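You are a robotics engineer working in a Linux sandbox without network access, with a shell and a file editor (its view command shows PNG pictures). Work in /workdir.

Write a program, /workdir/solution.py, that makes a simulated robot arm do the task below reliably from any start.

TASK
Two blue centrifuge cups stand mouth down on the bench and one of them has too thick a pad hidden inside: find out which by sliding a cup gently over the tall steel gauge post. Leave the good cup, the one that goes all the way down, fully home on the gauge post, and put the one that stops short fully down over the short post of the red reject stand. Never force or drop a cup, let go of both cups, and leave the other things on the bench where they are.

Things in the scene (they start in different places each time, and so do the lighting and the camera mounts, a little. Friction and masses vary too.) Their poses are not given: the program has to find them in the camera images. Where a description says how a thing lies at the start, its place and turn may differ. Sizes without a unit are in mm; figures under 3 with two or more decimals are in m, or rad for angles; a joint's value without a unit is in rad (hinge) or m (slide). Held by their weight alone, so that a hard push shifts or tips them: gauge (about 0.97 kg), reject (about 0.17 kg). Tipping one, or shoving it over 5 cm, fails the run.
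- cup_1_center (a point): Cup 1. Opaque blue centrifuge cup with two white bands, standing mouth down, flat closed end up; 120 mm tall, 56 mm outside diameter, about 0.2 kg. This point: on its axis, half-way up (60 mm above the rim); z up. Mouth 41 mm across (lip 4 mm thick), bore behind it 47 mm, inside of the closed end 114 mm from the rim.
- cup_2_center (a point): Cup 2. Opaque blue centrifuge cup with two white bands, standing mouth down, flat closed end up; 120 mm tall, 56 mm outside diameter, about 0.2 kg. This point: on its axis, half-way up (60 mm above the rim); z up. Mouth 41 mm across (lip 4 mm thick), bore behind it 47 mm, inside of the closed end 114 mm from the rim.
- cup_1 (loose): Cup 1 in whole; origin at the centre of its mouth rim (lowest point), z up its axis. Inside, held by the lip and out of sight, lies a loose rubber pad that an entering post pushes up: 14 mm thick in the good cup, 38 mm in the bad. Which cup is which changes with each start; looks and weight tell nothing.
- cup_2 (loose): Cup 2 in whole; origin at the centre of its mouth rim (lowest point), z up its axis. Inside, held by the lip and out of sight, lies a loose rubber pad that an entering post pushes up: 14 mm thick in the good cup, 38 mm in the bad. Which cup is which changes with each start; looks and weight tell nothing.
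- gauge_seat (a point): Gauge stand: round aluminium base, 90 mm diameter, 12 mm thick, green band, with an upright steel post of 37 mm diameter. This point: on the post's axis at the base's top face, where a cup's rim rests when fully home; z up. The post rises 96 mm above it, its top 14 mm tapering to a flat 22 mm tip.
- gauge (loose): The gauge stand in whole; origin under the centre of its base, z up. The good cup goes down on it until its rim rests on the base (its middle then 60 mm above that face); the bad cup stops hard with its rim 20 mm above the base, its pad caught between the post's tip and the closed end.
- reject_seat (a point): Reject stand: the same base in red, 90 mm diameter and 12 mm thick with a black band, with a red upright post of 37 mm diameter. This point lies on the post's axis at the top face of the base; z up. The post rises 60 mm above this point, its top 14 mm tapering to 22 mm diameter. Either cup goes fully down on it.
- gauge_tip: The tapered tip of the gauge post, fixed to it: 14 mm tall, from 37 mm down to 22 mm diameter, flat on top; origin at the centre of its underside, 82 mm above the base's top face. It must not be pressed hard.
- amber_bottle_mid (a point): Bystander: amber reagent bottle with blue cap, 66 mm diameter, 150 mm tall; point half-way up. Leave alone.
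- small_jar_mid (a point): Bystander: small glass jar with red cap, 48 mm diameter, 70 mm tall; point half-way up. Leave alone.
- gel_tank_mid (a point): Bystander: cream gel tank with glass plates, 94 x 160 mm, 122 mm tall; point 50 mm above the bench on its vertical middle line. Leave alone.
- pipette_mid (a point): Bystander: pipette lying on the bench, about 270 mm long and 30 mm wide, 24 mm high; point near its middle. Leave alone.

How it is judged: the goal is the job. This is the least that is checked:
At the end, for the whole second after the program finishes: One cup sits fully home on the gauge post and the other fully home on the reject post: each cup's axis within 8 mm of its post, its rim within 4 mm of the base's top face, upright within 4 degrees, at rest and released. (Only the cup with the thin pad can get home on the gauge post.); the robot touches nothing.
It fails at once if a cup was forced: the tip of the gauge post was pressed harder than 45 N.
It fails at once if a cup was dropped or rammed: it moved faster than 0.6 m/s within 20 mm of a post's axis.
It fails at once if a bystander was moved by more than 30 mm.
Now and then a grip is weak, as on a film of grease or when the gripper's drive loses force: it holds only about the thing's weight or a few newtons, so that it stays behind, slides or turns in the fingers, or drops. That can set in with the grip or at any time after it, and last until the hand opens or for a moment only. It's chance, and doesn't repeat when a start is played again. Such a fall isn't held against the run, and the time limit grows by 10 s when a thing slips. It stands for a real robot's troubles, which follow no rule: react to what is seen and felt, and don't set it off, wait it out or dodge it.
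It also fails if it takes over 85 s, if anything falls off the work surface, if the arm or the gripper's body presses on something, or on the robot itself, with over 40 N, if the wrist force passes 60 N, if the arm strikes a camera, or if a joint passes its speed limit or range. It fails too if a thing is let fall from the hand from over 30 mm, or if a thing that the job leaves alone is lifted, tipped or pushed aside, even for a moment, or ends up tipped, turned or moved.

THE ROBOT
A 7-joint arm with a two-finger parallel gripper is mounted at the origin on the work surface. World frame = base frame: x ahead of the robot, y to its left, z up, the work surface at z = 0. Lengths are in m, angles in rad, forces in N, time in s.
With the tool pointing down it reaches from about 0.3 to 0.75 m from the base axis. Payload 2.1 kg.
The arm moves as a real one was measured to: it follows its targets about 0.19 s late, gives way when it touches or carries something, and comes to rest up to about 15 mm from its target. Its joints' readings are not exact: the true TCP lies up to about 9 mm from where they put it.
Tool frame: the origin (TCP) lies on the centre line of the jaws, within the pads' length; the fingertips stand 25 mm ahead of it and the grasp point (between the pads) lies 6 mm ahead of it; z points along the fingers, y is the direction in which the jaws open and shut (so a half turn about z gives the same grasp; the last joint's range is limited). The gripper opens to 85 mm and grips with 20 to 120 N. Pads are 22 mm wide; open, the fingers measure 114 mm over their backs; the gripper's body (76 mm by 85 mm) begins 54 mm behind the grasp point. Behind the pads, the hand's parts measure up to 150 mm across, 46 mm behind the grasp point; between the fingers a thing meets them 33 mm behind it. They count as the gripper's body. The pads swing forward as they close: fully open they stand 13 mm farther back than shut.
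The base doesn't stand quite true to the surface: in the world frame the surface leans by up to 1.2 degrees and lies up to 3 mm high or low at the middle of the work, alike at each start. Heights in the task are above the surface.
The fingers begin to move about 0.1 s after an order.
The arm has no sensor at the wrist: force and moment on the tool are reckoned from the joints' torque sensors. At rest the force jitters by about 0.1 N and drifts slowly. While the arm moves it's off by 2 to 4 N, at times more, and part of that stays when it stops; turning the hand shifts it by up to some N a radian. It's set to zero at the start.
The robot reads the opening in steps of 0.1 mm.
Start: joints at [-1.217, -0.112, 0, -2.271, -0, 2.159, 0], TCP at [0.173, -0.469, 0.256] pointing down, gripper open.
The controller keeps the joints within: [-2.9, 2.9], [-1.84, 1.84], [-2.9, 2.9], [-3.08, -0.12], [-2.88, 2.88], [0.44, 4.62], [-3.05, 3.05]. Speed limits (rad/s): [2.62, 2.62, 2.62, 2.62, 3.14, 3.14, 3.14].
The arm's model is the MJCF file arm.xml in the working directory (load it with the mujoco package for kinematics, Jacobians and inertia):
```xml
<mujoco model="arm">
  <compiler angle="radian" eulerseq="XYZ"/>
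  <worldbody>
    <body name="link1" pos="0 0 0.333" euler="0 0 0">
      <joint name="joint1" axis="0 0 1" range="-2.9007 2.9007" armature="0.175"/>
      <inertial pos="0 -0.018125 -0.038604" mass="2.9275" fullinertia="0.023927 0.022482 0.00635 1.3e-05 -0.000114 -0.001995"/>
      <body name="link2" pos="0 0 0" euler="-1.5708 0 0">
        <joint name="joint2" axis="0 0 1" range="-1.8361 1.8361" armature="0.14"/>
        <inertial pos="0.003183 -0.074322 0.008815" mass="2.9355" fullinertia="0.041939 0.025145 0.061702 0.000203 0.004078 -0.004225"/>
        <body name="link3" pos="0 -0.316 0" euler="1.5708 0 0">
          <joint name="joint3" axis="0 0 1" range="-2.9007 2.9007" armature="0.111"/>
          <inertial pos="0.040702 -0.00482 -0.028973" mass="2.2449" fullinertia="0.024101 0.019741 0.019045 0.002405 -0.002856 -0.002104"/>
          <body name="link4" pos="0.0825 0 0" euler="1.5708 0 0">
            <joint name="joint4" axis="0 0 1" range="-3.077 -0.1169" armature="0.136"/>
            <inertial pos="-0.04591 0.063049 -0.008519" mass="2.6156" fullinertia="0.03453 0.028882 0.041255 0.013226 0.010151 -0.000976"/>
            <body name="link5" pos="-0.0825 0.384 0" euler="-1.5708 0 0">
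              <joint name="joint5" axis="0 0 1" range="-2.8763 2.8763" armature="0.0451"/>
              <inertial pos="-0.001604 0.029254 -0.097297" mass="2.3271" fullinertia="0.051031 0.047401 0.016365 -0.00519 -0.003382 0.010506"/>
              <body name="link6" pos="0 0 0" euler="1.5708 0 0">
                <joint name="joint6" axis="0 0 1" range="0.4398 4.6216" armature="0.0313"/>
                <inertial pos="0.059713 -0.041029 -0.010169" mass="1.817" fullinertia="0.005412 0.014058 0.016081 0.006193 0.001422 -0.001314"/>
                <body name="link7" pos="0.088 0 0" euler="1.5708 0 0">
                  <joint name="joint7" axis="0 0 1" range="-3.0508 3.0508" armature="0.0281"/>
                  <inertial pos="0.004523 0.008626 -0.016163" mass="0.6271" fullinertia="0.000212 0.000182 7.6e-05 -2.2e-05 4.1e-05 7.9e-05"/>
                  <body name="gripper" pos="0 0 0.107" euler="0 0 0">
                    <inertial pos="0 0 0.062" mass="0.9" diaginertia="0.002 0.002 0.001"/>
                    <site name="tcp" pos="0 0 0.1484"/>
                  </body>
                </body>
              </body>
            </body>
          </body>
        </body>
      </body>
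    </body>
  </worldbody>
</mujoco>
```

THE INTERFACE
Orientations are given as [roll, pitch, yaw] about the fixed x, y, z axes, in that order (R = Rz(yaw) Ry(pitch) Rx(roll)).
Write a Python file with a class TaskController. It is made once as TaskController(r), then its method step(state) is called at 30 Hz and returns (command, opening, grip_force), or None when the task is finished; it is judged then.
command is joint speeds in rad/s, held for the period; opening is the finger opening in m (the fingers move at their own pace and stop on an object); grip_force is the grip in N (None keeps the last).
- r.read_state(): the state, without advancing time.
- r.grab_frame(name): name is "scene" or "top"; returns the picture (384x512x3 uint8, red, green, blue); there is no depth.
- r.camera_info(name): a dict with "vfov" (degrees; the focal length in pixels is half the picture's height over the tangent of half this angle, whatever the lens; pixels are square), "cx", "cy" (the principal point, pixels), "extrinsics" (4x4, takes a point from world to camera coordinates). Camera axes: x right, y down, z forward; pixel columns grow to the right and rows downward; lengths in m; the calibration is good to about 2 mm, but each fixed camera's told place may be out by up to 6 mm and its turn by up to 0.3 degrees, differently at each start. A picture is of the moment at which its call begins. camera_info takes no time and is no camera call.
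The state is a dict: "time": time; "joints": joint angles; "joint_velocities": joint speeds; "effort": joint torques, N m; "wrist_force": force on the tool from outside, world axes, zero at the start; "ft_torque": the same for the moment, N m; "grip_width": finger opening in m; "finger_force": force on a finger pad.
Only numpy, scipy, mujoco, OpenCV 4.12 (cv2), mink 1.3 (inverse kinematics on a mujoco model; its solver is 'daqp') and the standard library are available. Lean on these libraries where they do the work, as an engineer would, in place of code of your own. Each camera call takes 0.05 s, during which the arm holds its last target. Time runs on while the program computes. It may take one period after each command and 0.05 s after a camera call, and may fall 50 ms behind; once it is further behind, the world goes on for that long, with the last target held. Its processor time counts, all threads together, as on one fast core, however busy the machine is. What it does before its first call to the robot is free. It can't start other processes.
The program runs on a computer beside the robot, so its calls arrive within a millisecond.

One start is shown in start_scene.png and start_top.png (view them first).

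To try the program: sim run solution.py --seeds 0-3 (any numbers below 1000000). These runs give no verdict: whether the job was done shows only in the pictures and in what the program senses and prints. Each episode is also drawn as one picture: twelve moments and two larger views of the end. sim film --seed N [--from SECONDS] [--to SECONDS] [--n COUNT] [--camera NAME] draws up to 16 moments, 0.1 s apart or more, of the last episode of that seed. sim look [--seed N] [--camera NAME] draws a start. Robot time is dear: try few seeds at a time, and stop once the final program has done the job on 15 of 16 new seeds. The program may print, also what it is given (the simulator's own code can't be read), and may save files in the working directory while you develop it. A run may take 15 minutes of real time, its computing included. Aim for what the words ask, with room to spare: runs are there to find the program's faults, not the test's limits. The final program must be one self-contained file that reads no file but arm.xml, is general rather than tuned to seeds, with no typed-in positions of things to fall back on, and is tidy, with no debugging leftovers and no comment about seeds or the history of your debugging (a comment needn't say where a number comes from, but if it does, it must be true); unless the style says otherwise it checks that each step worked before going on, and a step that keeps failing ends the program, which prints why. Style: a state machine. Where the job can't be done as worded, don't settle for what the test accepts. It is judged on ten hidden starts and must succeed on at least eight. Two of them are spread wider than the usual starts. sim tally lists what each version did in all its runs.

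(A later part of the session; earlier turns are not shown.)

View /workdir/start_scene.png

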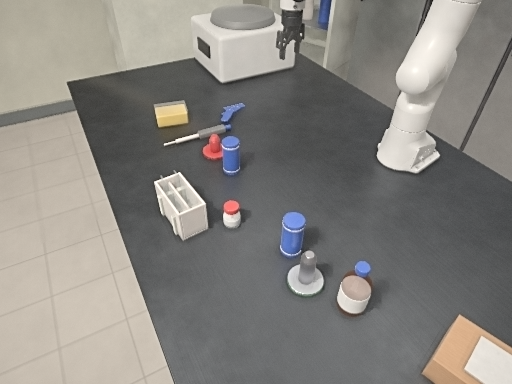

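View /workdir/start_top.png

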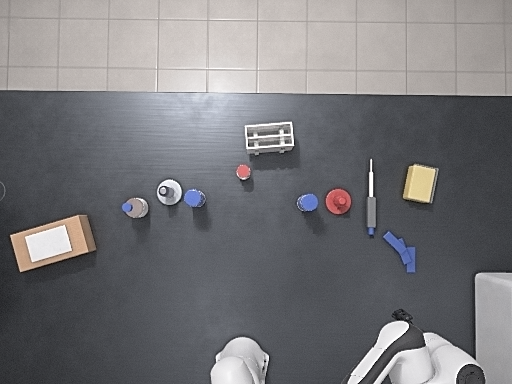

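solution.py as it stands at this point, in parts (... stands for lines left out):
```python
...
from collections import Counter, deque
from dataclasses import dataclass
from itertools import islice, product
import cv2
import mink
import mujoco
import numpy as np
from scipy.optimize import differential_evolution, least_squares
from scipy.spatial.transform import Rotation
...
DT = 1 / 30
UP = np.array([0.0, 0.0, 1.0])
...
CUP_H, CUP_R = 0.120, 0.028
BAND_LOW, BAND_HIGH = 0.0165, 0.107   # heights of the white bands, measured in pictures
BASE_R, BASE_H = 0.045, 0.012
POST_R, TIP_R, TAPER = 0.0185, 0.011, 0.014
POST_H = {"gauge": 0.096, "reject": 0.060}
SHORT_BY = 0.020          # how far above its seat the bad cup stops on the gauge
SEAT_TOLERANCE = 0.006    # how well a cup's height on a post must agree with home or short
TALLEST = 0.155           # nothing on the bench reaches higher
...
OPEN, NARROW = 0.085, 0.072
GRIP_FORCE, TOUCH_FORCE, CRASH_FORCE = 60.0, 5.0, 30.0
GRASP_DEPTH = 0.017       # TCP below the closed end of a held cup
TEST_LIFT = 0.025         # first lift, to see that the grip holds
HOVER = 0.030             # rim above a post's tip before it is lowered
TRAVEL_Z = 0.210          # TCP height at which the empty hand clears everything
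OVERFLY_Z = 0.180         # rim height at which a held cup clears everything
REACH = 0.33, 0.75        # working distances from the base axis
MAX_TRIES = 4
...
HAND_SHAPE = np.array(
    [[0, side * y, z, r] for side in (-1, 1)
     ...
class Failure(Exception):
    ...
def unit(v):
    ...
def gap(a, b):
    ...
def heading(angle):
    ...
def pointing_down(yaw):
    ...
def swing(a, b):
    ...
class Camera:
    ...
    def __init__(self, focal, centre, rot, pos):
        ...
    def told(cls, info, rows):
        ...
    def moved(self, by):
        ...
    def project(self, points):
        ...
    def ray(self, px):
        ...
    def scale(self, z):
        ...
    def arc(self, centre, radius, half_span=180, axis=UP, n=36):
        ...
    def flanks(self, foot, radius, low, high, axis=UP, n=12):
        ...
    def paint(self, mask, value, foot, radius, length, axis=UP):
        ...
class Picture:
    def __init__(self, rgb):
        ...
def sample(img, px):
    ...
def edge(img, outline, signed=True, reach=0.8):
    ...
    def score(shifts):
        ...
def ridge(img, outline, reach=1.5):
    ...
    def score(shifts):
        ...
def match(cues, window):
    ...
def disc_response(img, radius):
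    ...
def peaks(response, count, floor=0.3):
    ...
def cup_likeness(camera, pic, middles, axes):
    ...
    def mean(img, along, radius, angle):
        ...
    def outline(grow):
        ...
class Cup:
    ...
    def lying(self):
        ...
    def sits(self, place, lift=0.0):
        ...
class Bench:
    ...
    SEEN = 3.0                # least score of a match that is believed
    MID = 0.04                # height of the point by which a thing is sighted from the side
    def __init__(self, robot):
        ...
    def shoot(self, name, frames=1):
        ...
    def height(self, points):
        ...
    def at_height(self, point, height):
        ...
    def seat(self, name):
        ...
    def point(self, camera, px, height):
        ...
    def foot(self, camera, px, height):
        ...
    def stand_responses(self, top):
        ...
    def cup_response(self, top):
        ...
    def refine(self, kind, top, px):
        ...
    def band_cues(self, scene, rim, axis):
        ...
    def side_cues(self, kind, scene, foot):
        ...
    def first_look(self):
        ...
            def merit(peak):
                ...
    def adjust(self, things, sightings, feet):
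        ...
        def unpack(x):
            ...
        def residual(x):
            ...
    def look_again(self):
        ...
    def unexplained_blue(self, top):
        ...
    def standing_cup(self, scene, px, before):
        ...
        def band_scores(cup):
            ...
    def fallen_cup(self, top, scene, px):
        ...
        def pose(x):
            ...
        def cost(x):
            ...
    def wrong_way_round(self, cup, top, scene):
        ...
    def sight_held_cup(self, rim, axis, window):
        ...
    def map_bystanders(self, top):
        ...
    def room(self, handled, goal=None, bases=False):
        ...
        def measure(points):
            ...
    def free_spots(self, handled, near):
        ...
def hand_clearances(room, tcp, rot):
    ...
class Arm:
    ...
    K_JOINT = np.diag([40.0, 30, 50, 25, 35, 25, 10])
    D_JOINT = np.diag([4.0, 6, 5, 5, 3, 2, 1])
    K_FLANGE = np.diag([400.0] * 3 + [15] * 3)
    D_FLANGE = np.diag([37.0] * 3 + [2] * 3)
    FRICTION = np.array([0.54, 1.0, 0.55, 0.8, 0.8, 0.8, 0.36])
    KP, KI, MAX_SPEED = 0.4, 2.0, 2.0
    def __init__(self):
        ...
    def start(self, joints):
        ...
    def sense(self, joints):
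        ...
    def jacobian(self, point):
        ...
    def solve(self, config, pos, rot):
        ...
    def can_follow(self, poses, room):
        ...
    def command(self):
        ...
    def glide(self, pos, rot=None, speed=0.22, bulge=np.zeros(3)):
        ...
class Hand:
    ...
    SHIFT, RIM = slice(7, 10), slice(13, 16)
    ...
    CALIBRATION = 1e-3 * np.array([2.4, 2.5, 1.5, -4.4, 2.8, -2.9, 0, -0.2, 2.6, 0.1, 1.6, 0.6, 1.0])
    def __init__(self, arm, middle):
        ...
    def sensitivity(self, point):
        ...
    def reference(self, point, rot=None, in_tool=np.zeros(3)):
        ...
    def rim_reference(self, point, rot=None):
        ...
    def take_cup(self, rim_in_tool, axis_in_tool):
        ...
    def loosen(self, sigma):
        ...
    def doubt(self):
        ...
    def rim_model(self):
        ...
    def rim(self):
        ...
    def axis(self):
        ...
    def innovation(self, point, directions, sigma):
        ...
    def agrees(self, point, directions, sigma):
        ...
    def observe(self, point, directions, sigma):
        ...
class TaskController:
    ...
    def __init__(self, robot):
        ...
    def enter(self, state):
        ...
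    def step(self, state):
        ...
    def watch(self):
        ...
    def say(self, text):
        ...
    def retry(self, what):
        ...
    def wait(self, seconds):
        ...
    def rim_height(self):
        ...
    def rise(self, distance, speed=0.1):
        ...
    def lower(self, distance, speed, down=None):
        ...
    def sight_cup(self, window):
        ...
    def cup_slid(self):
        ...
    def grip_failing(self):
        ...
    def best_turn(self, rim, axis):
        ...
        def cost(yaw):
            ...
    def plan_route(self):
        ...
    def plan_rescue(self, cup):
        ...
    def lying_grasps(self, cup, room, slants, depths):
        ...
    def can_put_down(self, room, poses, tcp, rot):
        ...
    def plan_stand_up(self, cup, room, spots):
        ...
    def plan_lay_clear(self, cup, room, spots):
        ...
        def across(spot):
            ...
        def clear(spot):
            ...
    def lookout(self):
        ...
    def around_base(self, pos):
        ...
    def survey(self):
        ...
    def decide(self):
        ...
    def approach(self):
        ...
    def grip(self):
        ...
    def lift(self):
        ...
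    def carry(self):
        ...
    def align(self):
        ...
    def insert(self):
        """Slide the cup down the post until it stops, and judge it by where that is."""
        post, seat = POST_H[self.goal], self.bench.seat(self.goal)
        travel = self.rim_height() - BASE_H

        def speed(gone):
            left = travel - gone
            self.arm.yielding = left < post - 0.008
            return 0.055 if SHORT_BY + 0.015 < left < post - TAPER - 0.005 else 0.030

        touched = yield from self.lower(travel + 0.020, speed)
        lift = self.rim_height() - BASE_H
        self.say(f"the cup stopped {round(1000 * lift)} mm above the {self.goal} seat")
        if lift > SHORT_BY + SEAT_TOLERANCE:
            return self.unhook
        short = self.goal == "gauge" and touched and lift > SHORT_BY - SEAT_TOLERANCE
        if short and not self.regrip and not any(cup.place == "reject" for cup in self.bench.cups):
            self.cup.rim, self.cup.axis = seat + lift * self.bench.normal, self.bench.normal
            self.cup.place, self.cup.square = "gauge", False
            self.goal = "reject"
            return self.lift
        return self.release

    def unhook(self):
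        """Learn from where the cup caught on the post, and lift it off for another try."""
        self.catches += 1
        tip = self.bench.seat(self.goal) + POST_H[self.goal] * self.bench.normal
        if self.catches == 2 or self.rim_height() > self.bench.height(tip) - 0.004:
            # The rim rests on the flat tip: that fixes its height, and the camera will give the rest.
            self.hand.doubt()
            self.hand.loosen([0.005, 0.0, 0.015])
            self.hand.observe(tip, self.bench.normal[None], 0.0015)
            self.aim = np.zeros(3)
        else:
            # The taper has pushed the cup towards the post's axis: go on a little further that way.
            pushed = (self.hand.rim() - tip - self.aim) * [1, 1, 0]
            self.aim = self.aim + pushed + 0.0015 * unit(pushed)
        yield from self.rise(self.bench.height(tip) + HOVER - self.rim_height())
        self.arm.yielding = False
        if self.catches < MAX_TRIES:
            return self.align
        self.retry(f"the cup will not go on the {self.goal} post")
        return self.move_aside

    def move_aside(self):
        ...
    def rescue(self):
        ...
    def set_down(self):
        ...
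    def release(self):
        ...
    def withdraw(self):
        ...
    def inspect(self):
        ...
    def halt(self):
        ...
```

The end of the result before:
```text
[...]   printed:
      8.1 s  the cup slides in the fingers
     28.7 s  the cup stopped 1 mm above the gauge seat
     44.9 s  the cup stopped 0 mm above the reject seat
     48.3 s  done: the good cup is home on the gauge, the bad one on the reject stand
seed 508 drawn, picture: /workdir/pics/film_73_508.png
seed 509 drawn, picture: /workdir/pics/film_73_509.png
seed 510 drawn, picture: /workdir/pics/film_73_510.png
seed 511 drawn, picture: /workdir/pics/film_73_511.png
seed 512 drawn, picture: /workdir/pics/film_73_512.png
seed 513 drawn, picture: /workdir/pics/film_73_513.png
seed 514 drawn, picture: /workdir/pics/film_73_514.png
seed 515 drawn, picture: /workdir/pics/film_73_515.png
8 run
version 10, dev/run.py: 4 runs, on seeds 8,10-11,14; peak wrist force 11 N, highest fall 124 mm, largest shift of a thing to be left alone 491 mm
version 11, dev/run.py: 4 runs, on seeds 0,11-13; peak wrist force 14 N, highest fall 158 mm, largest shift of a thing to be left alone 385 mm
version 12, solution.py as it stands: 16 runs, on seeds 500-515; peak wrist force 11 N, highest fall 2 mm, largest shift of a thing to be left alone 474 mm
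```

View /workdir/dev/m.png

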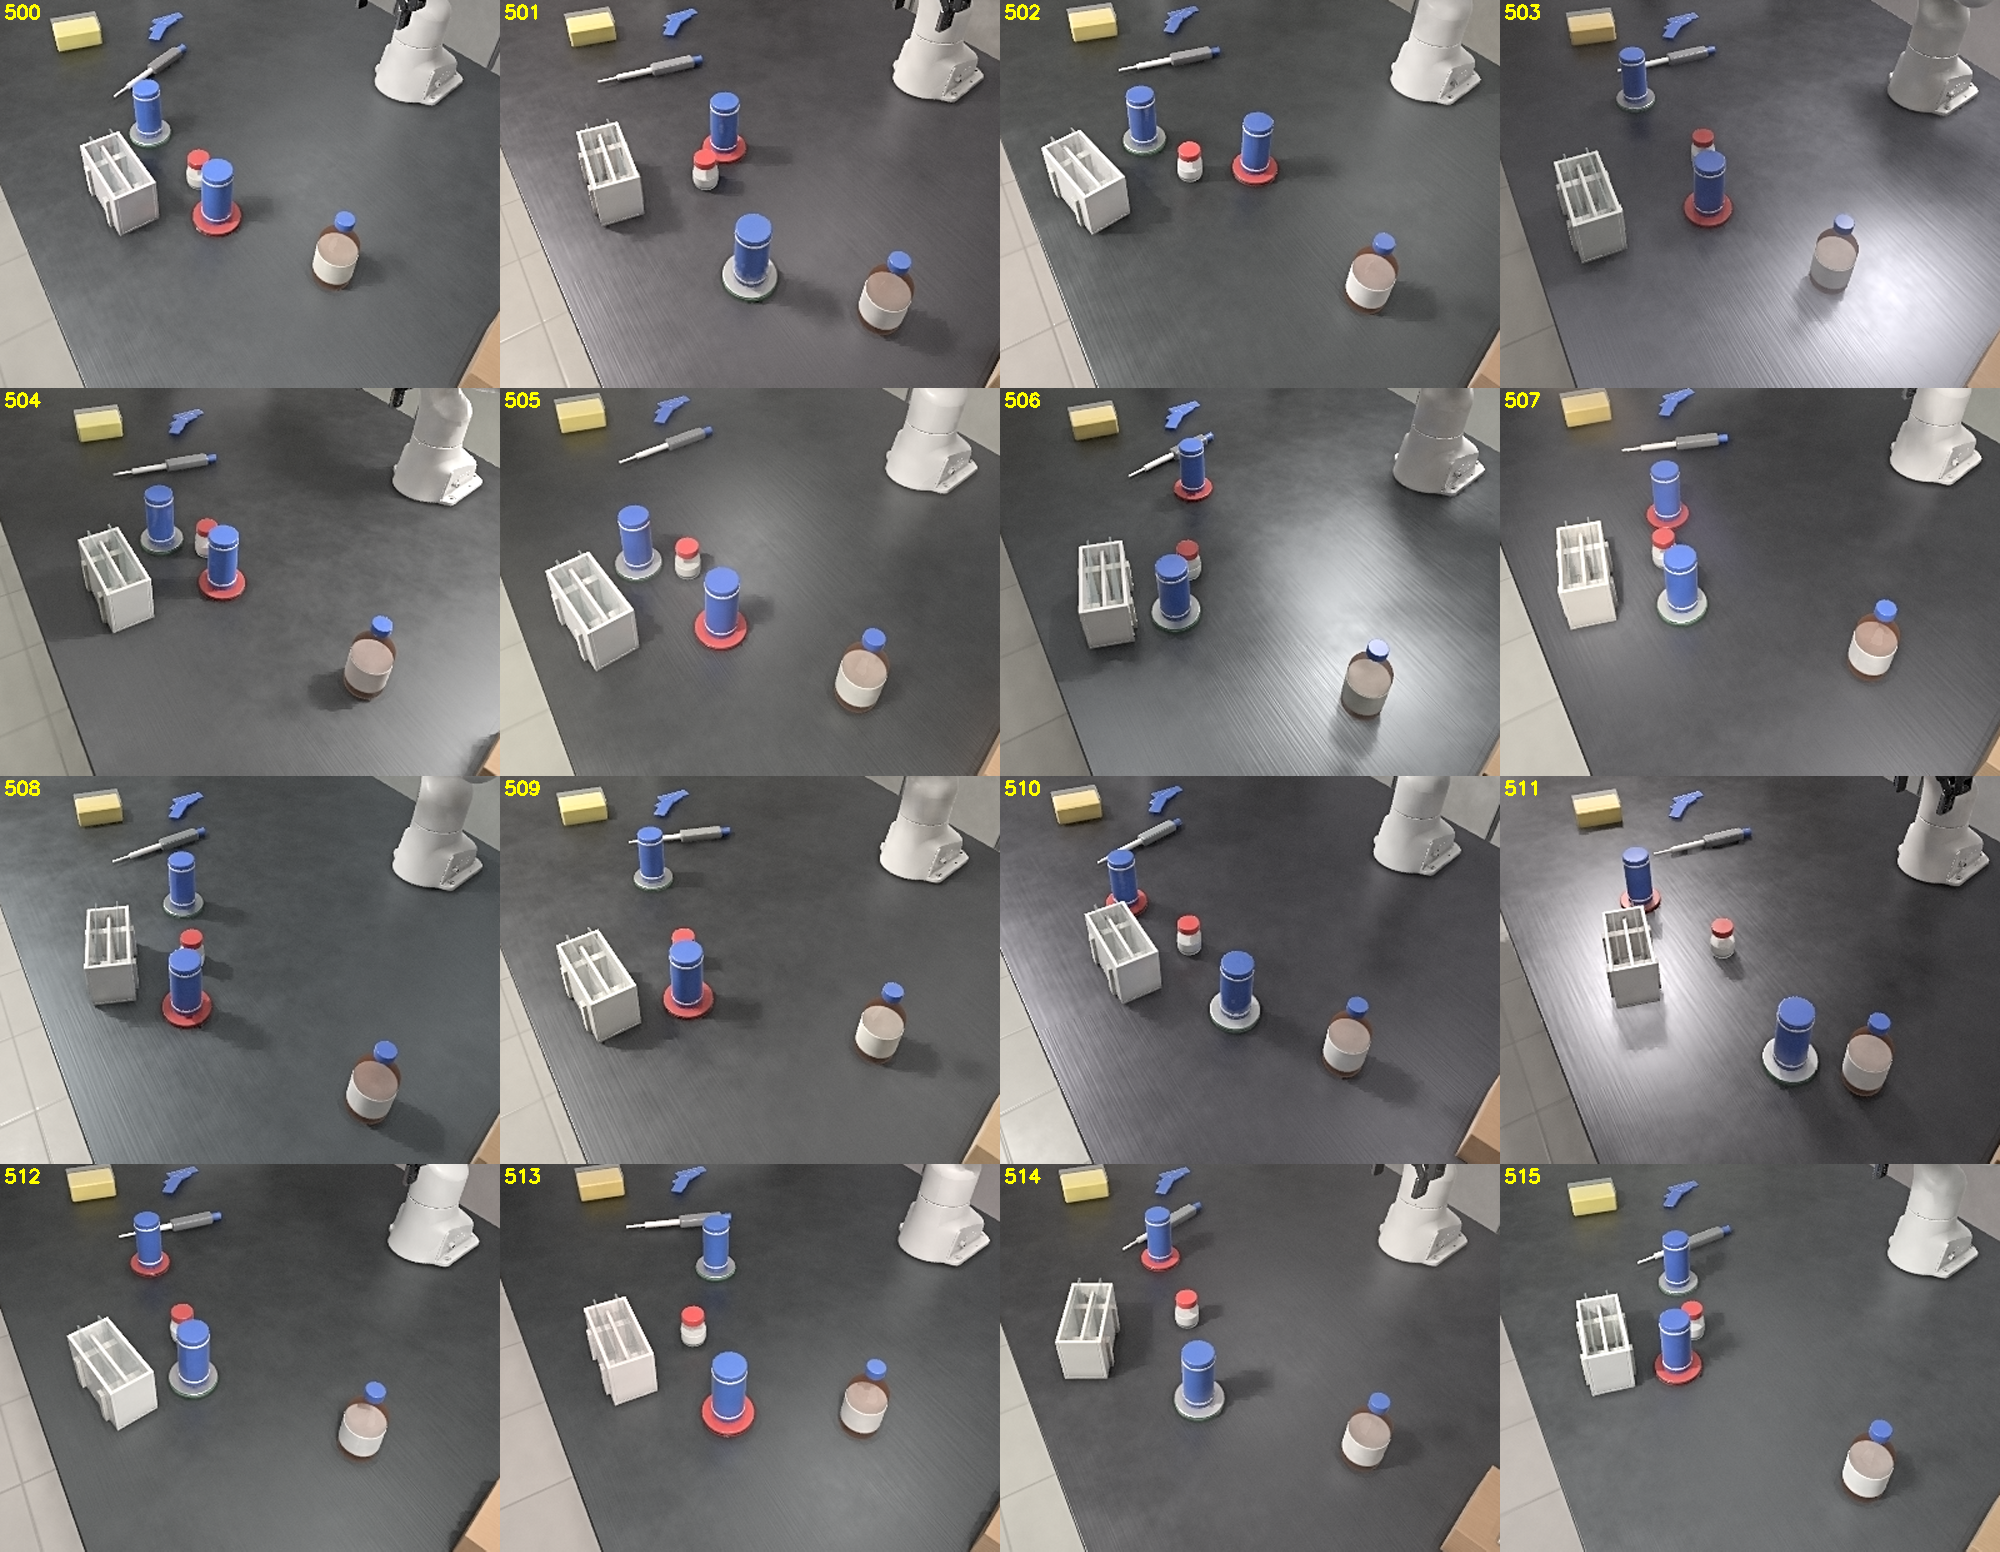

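```bash
cd /workdir; a=$(sim film --seed 513 --from 28.6 --to 30.7 --n 8 | awk '{print $2}'); b=$(sim film --seed 514 --from 6.0 --to 8.1 --n 8| awk '{print $2}'); c=$(sim film --seed 515 --from 6.2 --to 10.4 --n 8| awk '{print $2}'); d=$(sim film --seed 503 --from 29.5 --to 40 --n 8| awk '{print $2}'); python - $a $b $c $d <<'E'
import cv2,sys,numpy as np
ims=[cv2.imread(f) for f in sys.argv[1:]]; print([i.shape for i in ims]); cv2.imwrite('/workdir/dev/m.png',np.vstack(ims))
E
```

View /workdir/dev/m.png

```text
[(900, 1200, 3), (900, 1200, 3), (900, 1200, 3), (900, 1200, 3)]
```

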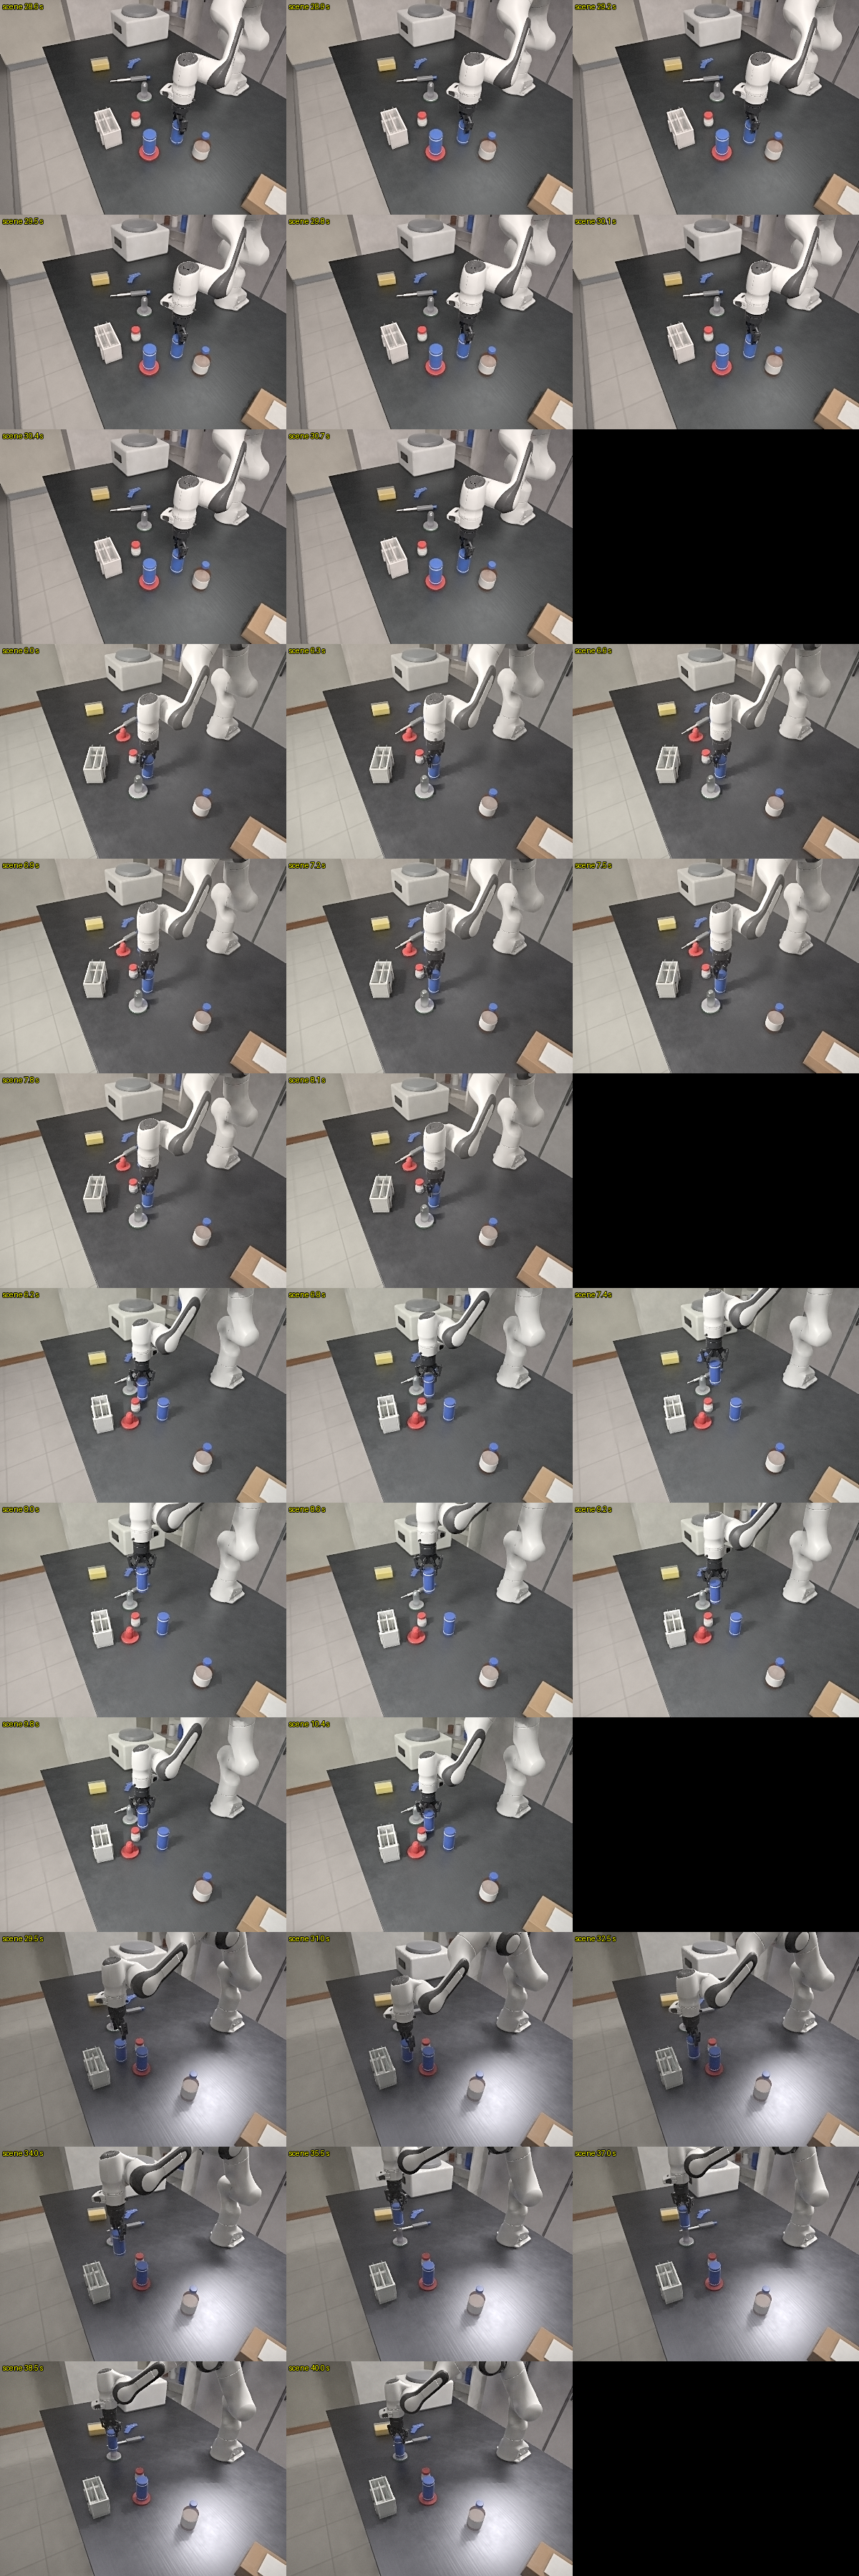

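```bash
cd /workdir; python - <<'E'
s=open('solution.py').read()
def rep(a,b):
    global s
    assert s.count(a)==1,(s.count(a),a); s=s.replace(a,b)
rep('''        if lift > SHORT_BY + SEAT_TOLERANCE:
            return self.unhook
        short = self.goal == "gauge" and touched and lift > SHORT_BY - SEAT_TOLERANCE
''','''        short = self.goal == "gauge" and touched and -SEAT_TOLERANCE < lift - SHORT_BY < 2.5 * SEAT_TOLERANCE
        if not short and lift > SHORT_BY + SEAT_TOLERANCE:
            return self.unhook
''')
rep('''        if self.catches == 2 or self.rim_height() > self.bench.height(tip) - 0.004:
            # The rim rests on the flat tip: that fixes its height, and the camera will give the rest.
''','''        depth = self.bench.height(tip) - self.rim_height()
        if depth < (TAPER + 0.008 if self.catches == 2 else 0.004):
            # The rim rests on the flat tip (the likelier cause, too, once a try at the taper has failed).
            # That fixes its height, and the camera will give the rest.
''')
open('solution.py','w').write(s)
E
sim run solution.py --seeds 700-707 | tee dev/final3.txt | grep -v drawn
```

```text
seed 700: ran (42.43 s, 0.08 s of it while the program computed)
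  peaks (forces smoothed over 0.04 s; joint_speed as a share of its limit): {'wrist_N': 9.19, 'joint_speed': 0.44}
  printed:
     12.0 s  the cup stopped 20 mm above the gauge seat
     20.8 s  the cup stopped -1 mm above the reject seat
     37.9 s  the cup stopped 0 mm above the gauge seat
     41.1 s  done: the good cup is home on the gauge, the bad one on the reject stand
seed 701: ran (33.67 s, 0.09 s of it while the program computed)
  peaks (forces smoothed over 0.04 s; joint_speed as a share of its limit): {'wrist_N': 8.35, 'joint_speed': 0.43}
  printed:
     13.7 s  the cup stopped 0 mm above the gauge seat
     29.1 s  the cup stopped 0 mm above the reject seat
     32.4 s  done: the good cup is home on the gauge, the bad one on the reject stand
seed 702: ran (43.15 s, 0.08 s of it while the program computed)
  peaks (forces smoothed over 0.04 s; joint_speed as a share of its limit): {'wrist_N': 8.49, 'joint_speed': 0.43}
  printed:
     14.3 s  the cup stopped 21 mm above the gauge seat
     22.3 s  the cup stopped 0 mm above the reject seat
     38.5 s  the cup stopped 0 mm above the gauge seat
     41.9 s  done: the good cup is home on the gauge, the bad one on the reject stand
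seed 703: ran (32.1 s, 0.1 s of it while the program computed)
  peaks (forces smoothed over 0.04 s; joint_speed as a share of its limit): {'wrist_N': 8.05, 'joint_speed': 0.48}
  printed:
     13.7 s  the cup stopped 1 mm above the gauge seat
     27.7 s  the cup stopped 1 mm above the reject seat
     30.8 s  done: the good cup is home on the gauge, the bad one on the reject stand
seed 704: ran (31.65 s, 0.08 s of it while the program computed)
  peaks (forces smoothed over 0.04 s; joint_speed as a share of its limit): {'wrist_N': 10.03, 'joint_speed': 0.44}
  printed:
     12.9 s  the cup stopped 1 mm above the gauge seat
     27.4 s  the cup stopped -1 mm above the reject seat
     30.4 s  done: the good cup is home on the gauge, the bad one on the reject stand
seed 705: ran (42.95 s, 0.1 s of it while the program computed)
  peaks (forces smoothed over 0.04 s; joint_speed as a share of its limit): {'wrist_N': 7.81, 'joint_speed': 0.5}
  printed:
     13.9 s  the cup stopped 20 mm above the gauge seat
     23.0 s  the cup stopped 1 mm above the reject seat
     38.5 s  the cup stopped 1 mm above the gauge seat
     41.6 s  done: the good cup is home on the gauge, the bad one on the reject stand
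seed 706: ran (38.72 s, 0.08 s of it while the program computed)
  peaks (forces smoothed over 0.04 s; joint_speed as a share of its limit): {'wrist_N': 8.5, 'joint_speed': 0.5}
  printed:
     12.2 s  the cup stopped 20 mm above the gauge seat
     19.5 s  the cup stopped 0 mm above the reject seat
     34.6 s  the cup stopped 1 mm above the gauge seat
     37.4 s  done: the good cup is home on the gauge, the bad one on the reject stand
seed 707: ran (43.33 s, 0.08 s of it while the program computed)
  peaks (forces smoothed over 0.04 s; joint_speed as a share of its limit): {'wrist_N': 8.85, 'joint_speed': 0.48}
  printed:
     12.7 s  the cup stopped 21 mm above the gauge seat
     22.2 s  the cup stopped -1 mm above the reject seat
     38.8 s  the cup stopped 1 mm above the gauge seat
     42.0 s  done: the good cup is home on the gauge, the bad one on the reject stand
8 run
```

```bash
cd /workdir; sim run solution.py --seeds 708-715 | tee dev/final4.txt | grep -v drawn; python - <<'E'
import cv2,glob,numpy as np
o=[]
for i in range(700,716):
    im=cv2.imread(glob.glob(f'/workdir/pics/film_*_{i}.png')[0]); c=im[675+120:675+430,600+130:600+530].copy(); c=cv2.resize(c,None,fx=1.25,fy=1.25,interpolation=cv2.INTER_CUBIC); cv2.putText(c,str(i),(4,18),0,.6,(0,255,255),2); o.append(c)
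cv2.imwrite('/workdir/dev/m.png',np.vstack([np.hstack(o[k*4:k*4+4]) for k in range(4)]))
E
sim tally | tail -2; grep -nE "open\(|pickle|seed|self\.last" solution.py; wc -l solution.py
```

View /workdir/dev/m.png

```text
seed 708: ran (42.66 s, 0.07 s of it while the program computed)
  peaks (forces smoothed over 0.04 s; joint_speed as a share of its limit): {'wrist_N': 8.0, 'joint_speed': 0.47}
  printed:
     12.2 s  the cup stopped 21 mm above the gauge seat
     21.5 s  the cup stopped -1 mm above the reject seat
     38.1 s  the cup stopped 1 mm above the gauge seat
     41.4 s  done: the good cup is home on the gauge, the bad one on the reject stand
seed 709: ran (33.57 s, 0.08 s of it while the program computed)
  peaks (forces smoothed over 0.04 s; joint_speed as a share of its limit): {'wrist_N': 7.84, 'joint_speed': 0.43}
  printed:
     15.4 s  the cup stopped 0 mm above the gauge seat
     29.3 s  the cup stopped 0 mm above the reject seat
     32.3 s  done: the good cup is home on the gauge, the bad one on the reject stand
seed 710: ran (33.42 s, 0.08 s of it while the program computed)
  peaks (forces smoothed over 0.04 s; joint_speed as a share of its limit): {'wrist_N': 9.99, 'joint_speed': 0.43}
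  printed:
     13.8 s  the cup stopped 2 mm above the gauge seat
     28.7 s  the cup stopped 1 mm above the reject seat
     32.1 s  done: the good cup is home on the gauge, the bad one on the reject stand
seed 711: ran (32.42 s, 0.09 s of it while the program computed)
  peaks (forces smoothed over 0.04 s; joint_speed as a share of its limit): {'wrist_N': 9.28, 'joint_speed': 0.46}
  printed:
     14.0 s  the cup stopped 0 mm above the gauge seat
     28.2 s  the cup stopped 0 mm above the reject seat
     31.1 s  done: the good cup is home on the gauge, the bad one on the reject stand
seed 712: ran (39.01 s, 0.09 s of it while the program computed)
  peaks (forces smoothed over 0.04 s; joint_speed as a share of its limit): {'wrist_N': 9.03, 'joint_speed': 0.44}
  printed:
     12.0 s  the cup stopped 21 mm above the gauge seat
     19.4 s  the cup stopped 0 mm above the reject seat
     34.7 s  the cup stopped 2 mm above the gauge seat
     37.7 s  done: the good cup is home on the gauge, the bad one on the reject stand
seed 713: ran (43.34 s, 0.09 s of it while the program computed)
  peaks (forces smoothed over 0.04 s; joint_speed as a share of its limit): {'wrist_N': 8.01, 'joint_speed': 0.43}
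  printed:
     12.1 s  the cup stopped 21 mm above the gauge seat
     21.6 s  the cup stopped -2 mm above the reject seat
     38.7 s  the cup stopped 1 mm above the gauge seat
     42.0 s  done: the good cup is home on the gauge, the bad one on the reject stand
seed 714: ran (40.05 s, 0.08 s of it while the program computed)
  peaks (forces smoothed over 0.04 s; joint_speed as a share of its limit): {'wrist_N': 10.06, 'joint_speed': 0.42}
  printed:
     11.6 s  the cup stopped 20 mm above the gauge seat
     20.4 s  the cup stopped -1 mm above the reject seat
     36.0 s  the cup stopped -1 mm above the gauge seat
     38.8 s  done: the good cup is home on the gauge, the bad one on the reject stand
seed 715: ran (44.17 s, 0.08 s of it while the program computed)
  peaks (forces smoothed over 0.04 s; joint_speed as a share of its limit): {'wrist_N': 7.76, 'joint_speed': 0.49}
  printed:
     12.5 s  the cup stopped 21 mm above the gauge seat
     22.2 s  the cup stopped 1 mm above the reject seat
     39.5 s  the cup stopped 1 mm above the gauge seat
     42.9 s  done: the good cup is home on the gauge, the bad one on the reject stand
8 run
version 12, solution.py: 16 runs, on seeds 500-515; peak wrist force 11 N, highest fall 2 mm, largest shift of a thing to be left alone 474 mm
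version 13, solution.py as it stands: 16 runs, on seeds 700-715; peak wrist force 10 N, highest fall 2 mm, largest shift of a thing to be left alone 495 mm
434:                                     polish=False, vectorized=True, updating="deferred", seed=0)
1158 solution.py
```

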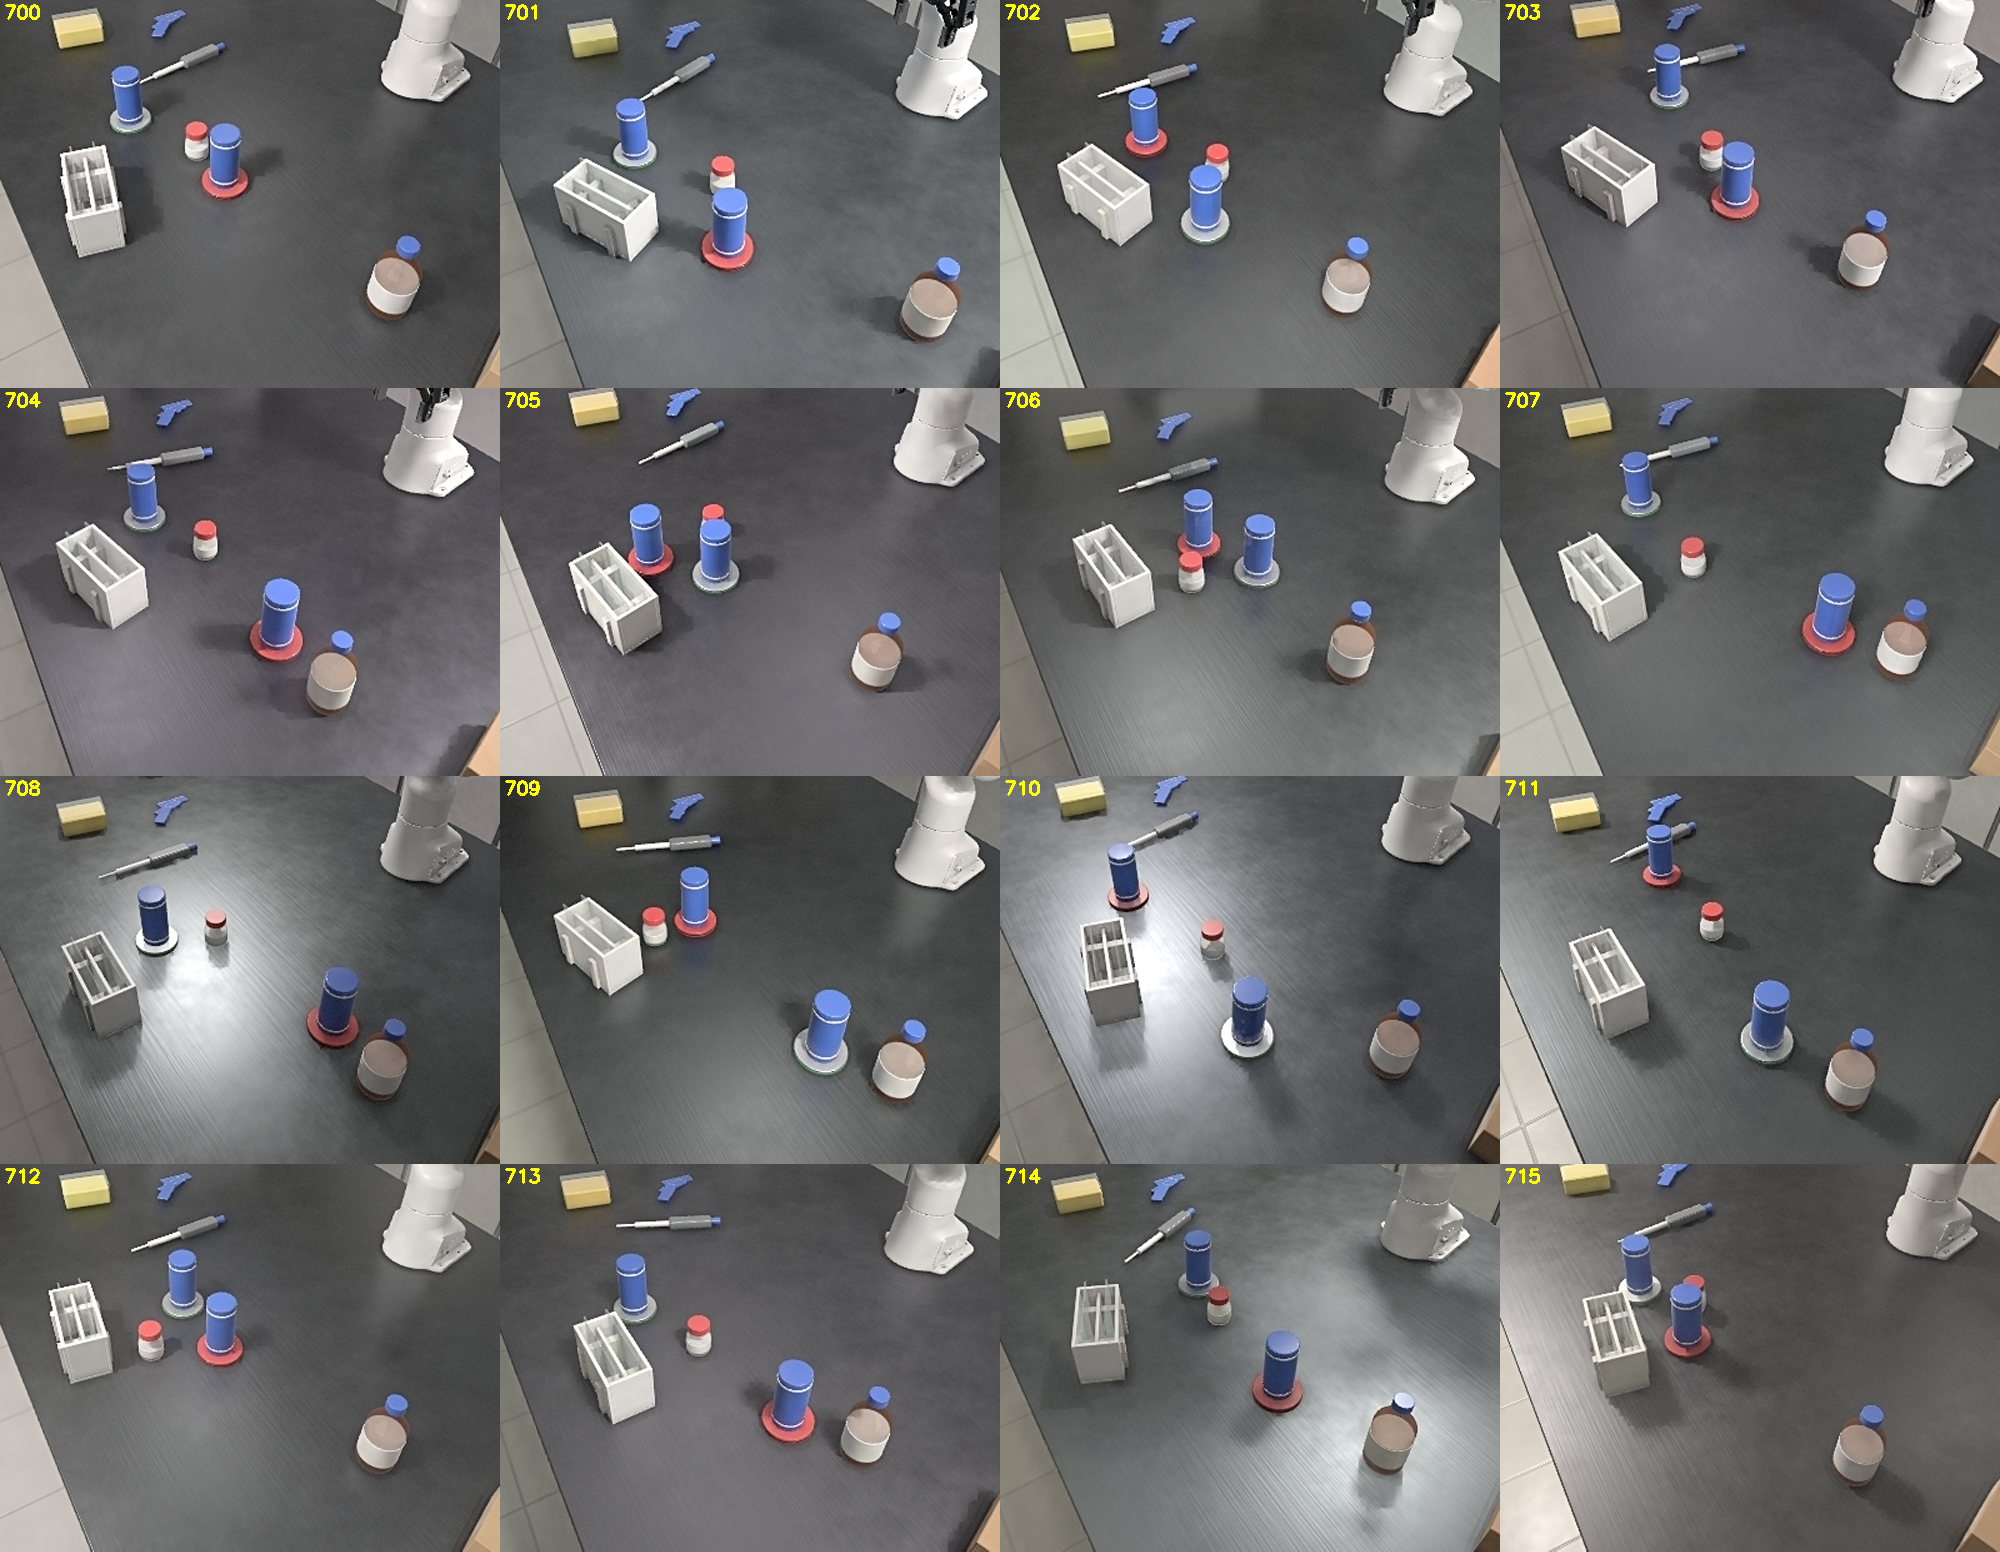

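```bash
cd /workdir; python - <<'E'
import cv2,glob,numpy as np
o=[]
for i in range(700,716):
    im=cv2.imread(glob.glob(f'/workdir/pics/film_*_{i}.png')[0]); a=im[:225,:300]; b=im[450:675,900:1200]
    d=np.clip(128+1.5*(b.astype(int)-a),0,255).astype(np.uint8); d=cv2.resize(d,None,fx=1.6,fy=1.6,interpolation=cv2.INTER_CUBIC); cv2.putText(d,str(i),(4,350),0,.6,(0,255,255),2); o.append(d)
cv2.imwrite('/workdir/dev/m.png',np.vstack([np.hstack(o[k*4:k*4+4]) for k in range(4)]))
E
```

View /workdir/dev/m.png

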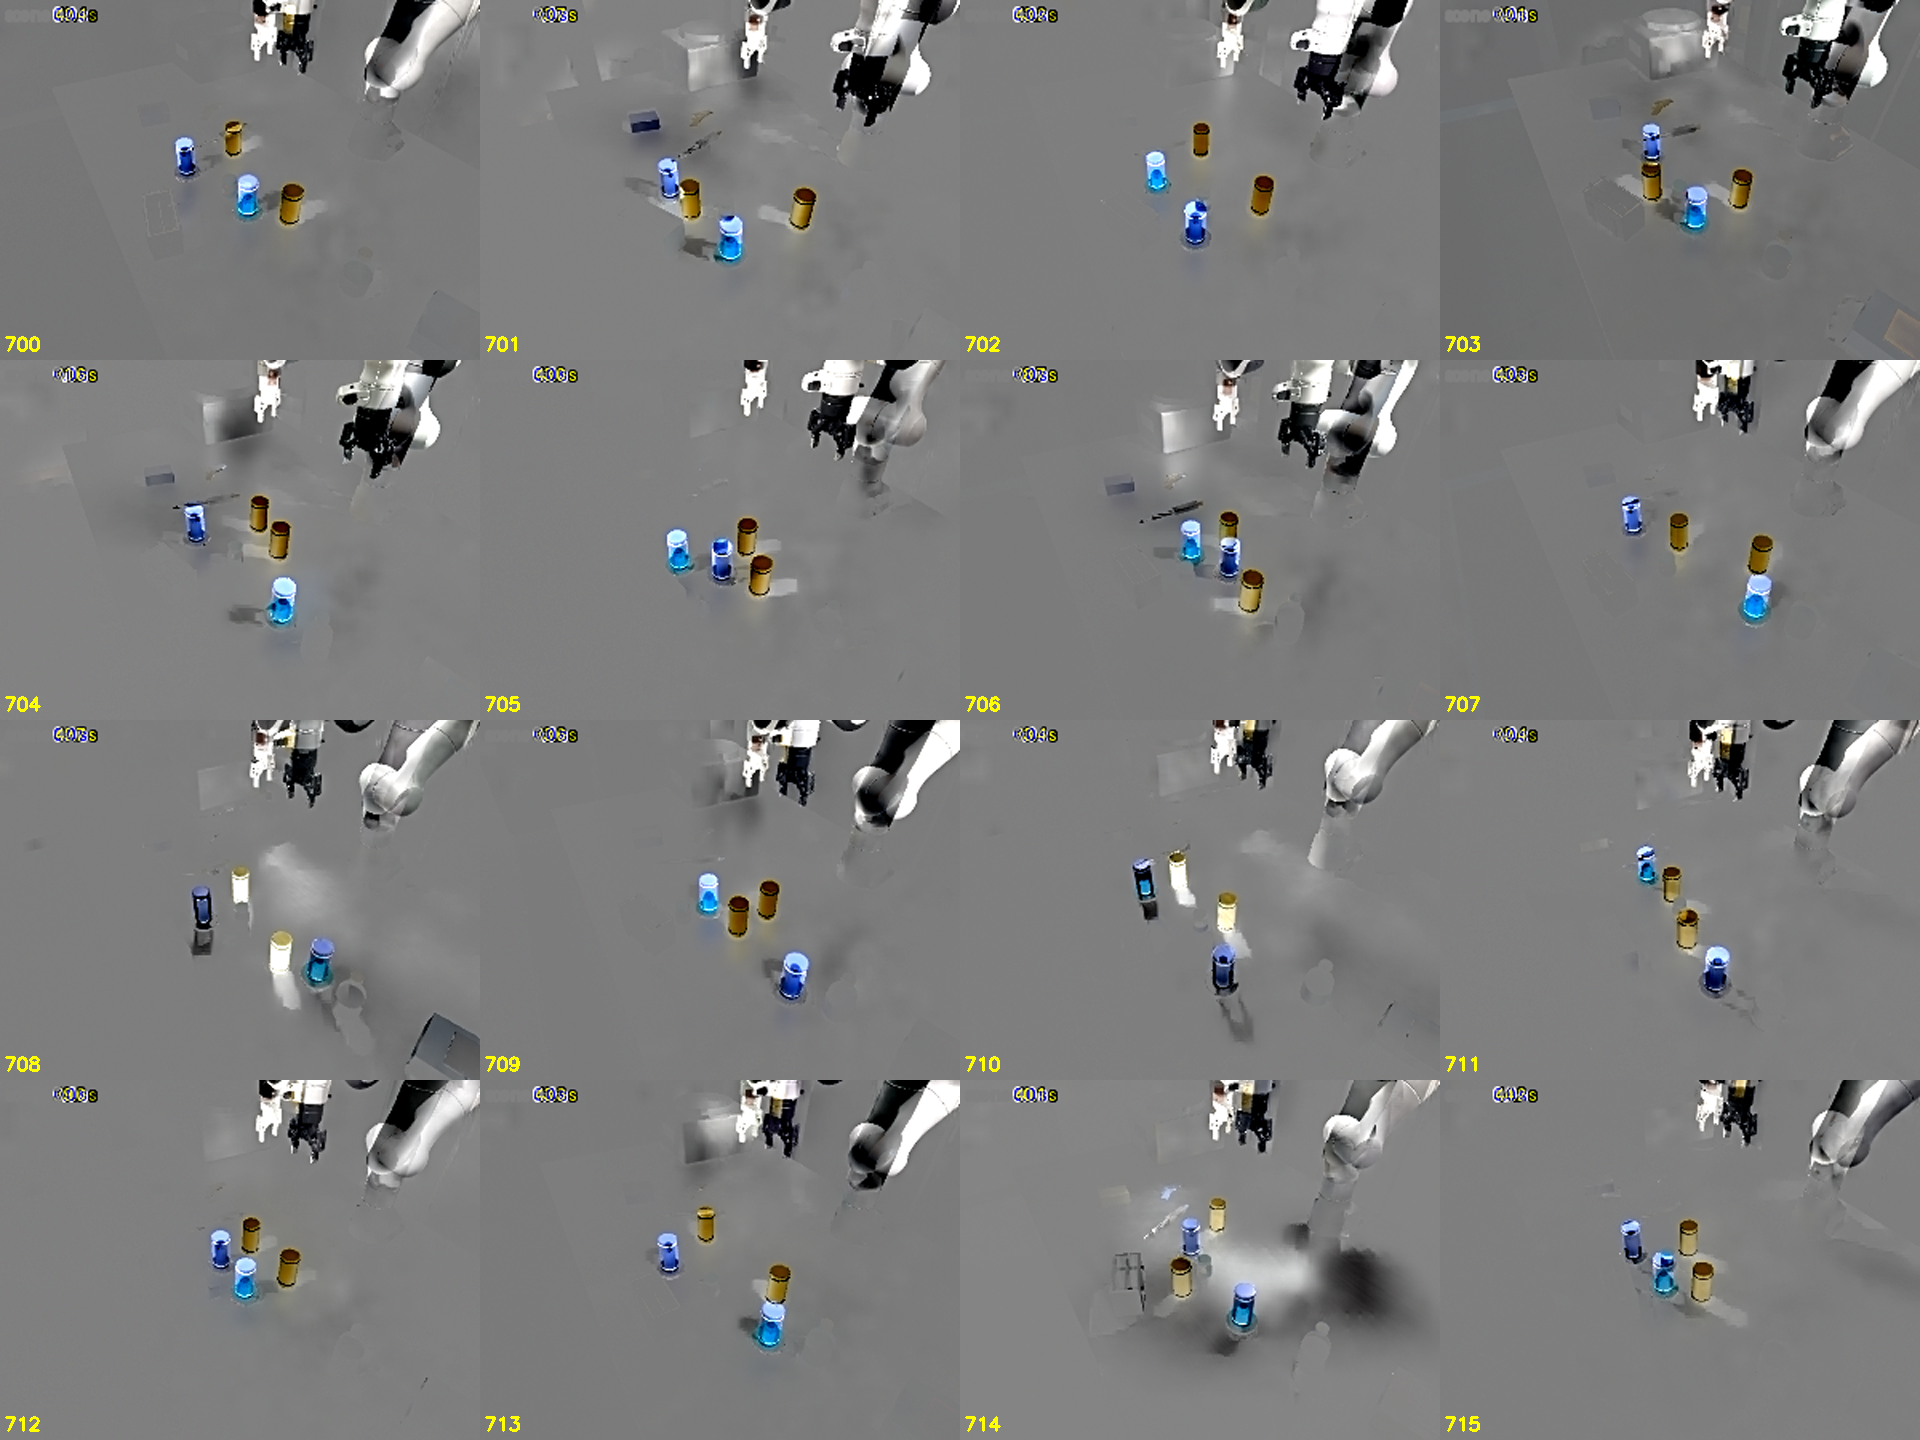

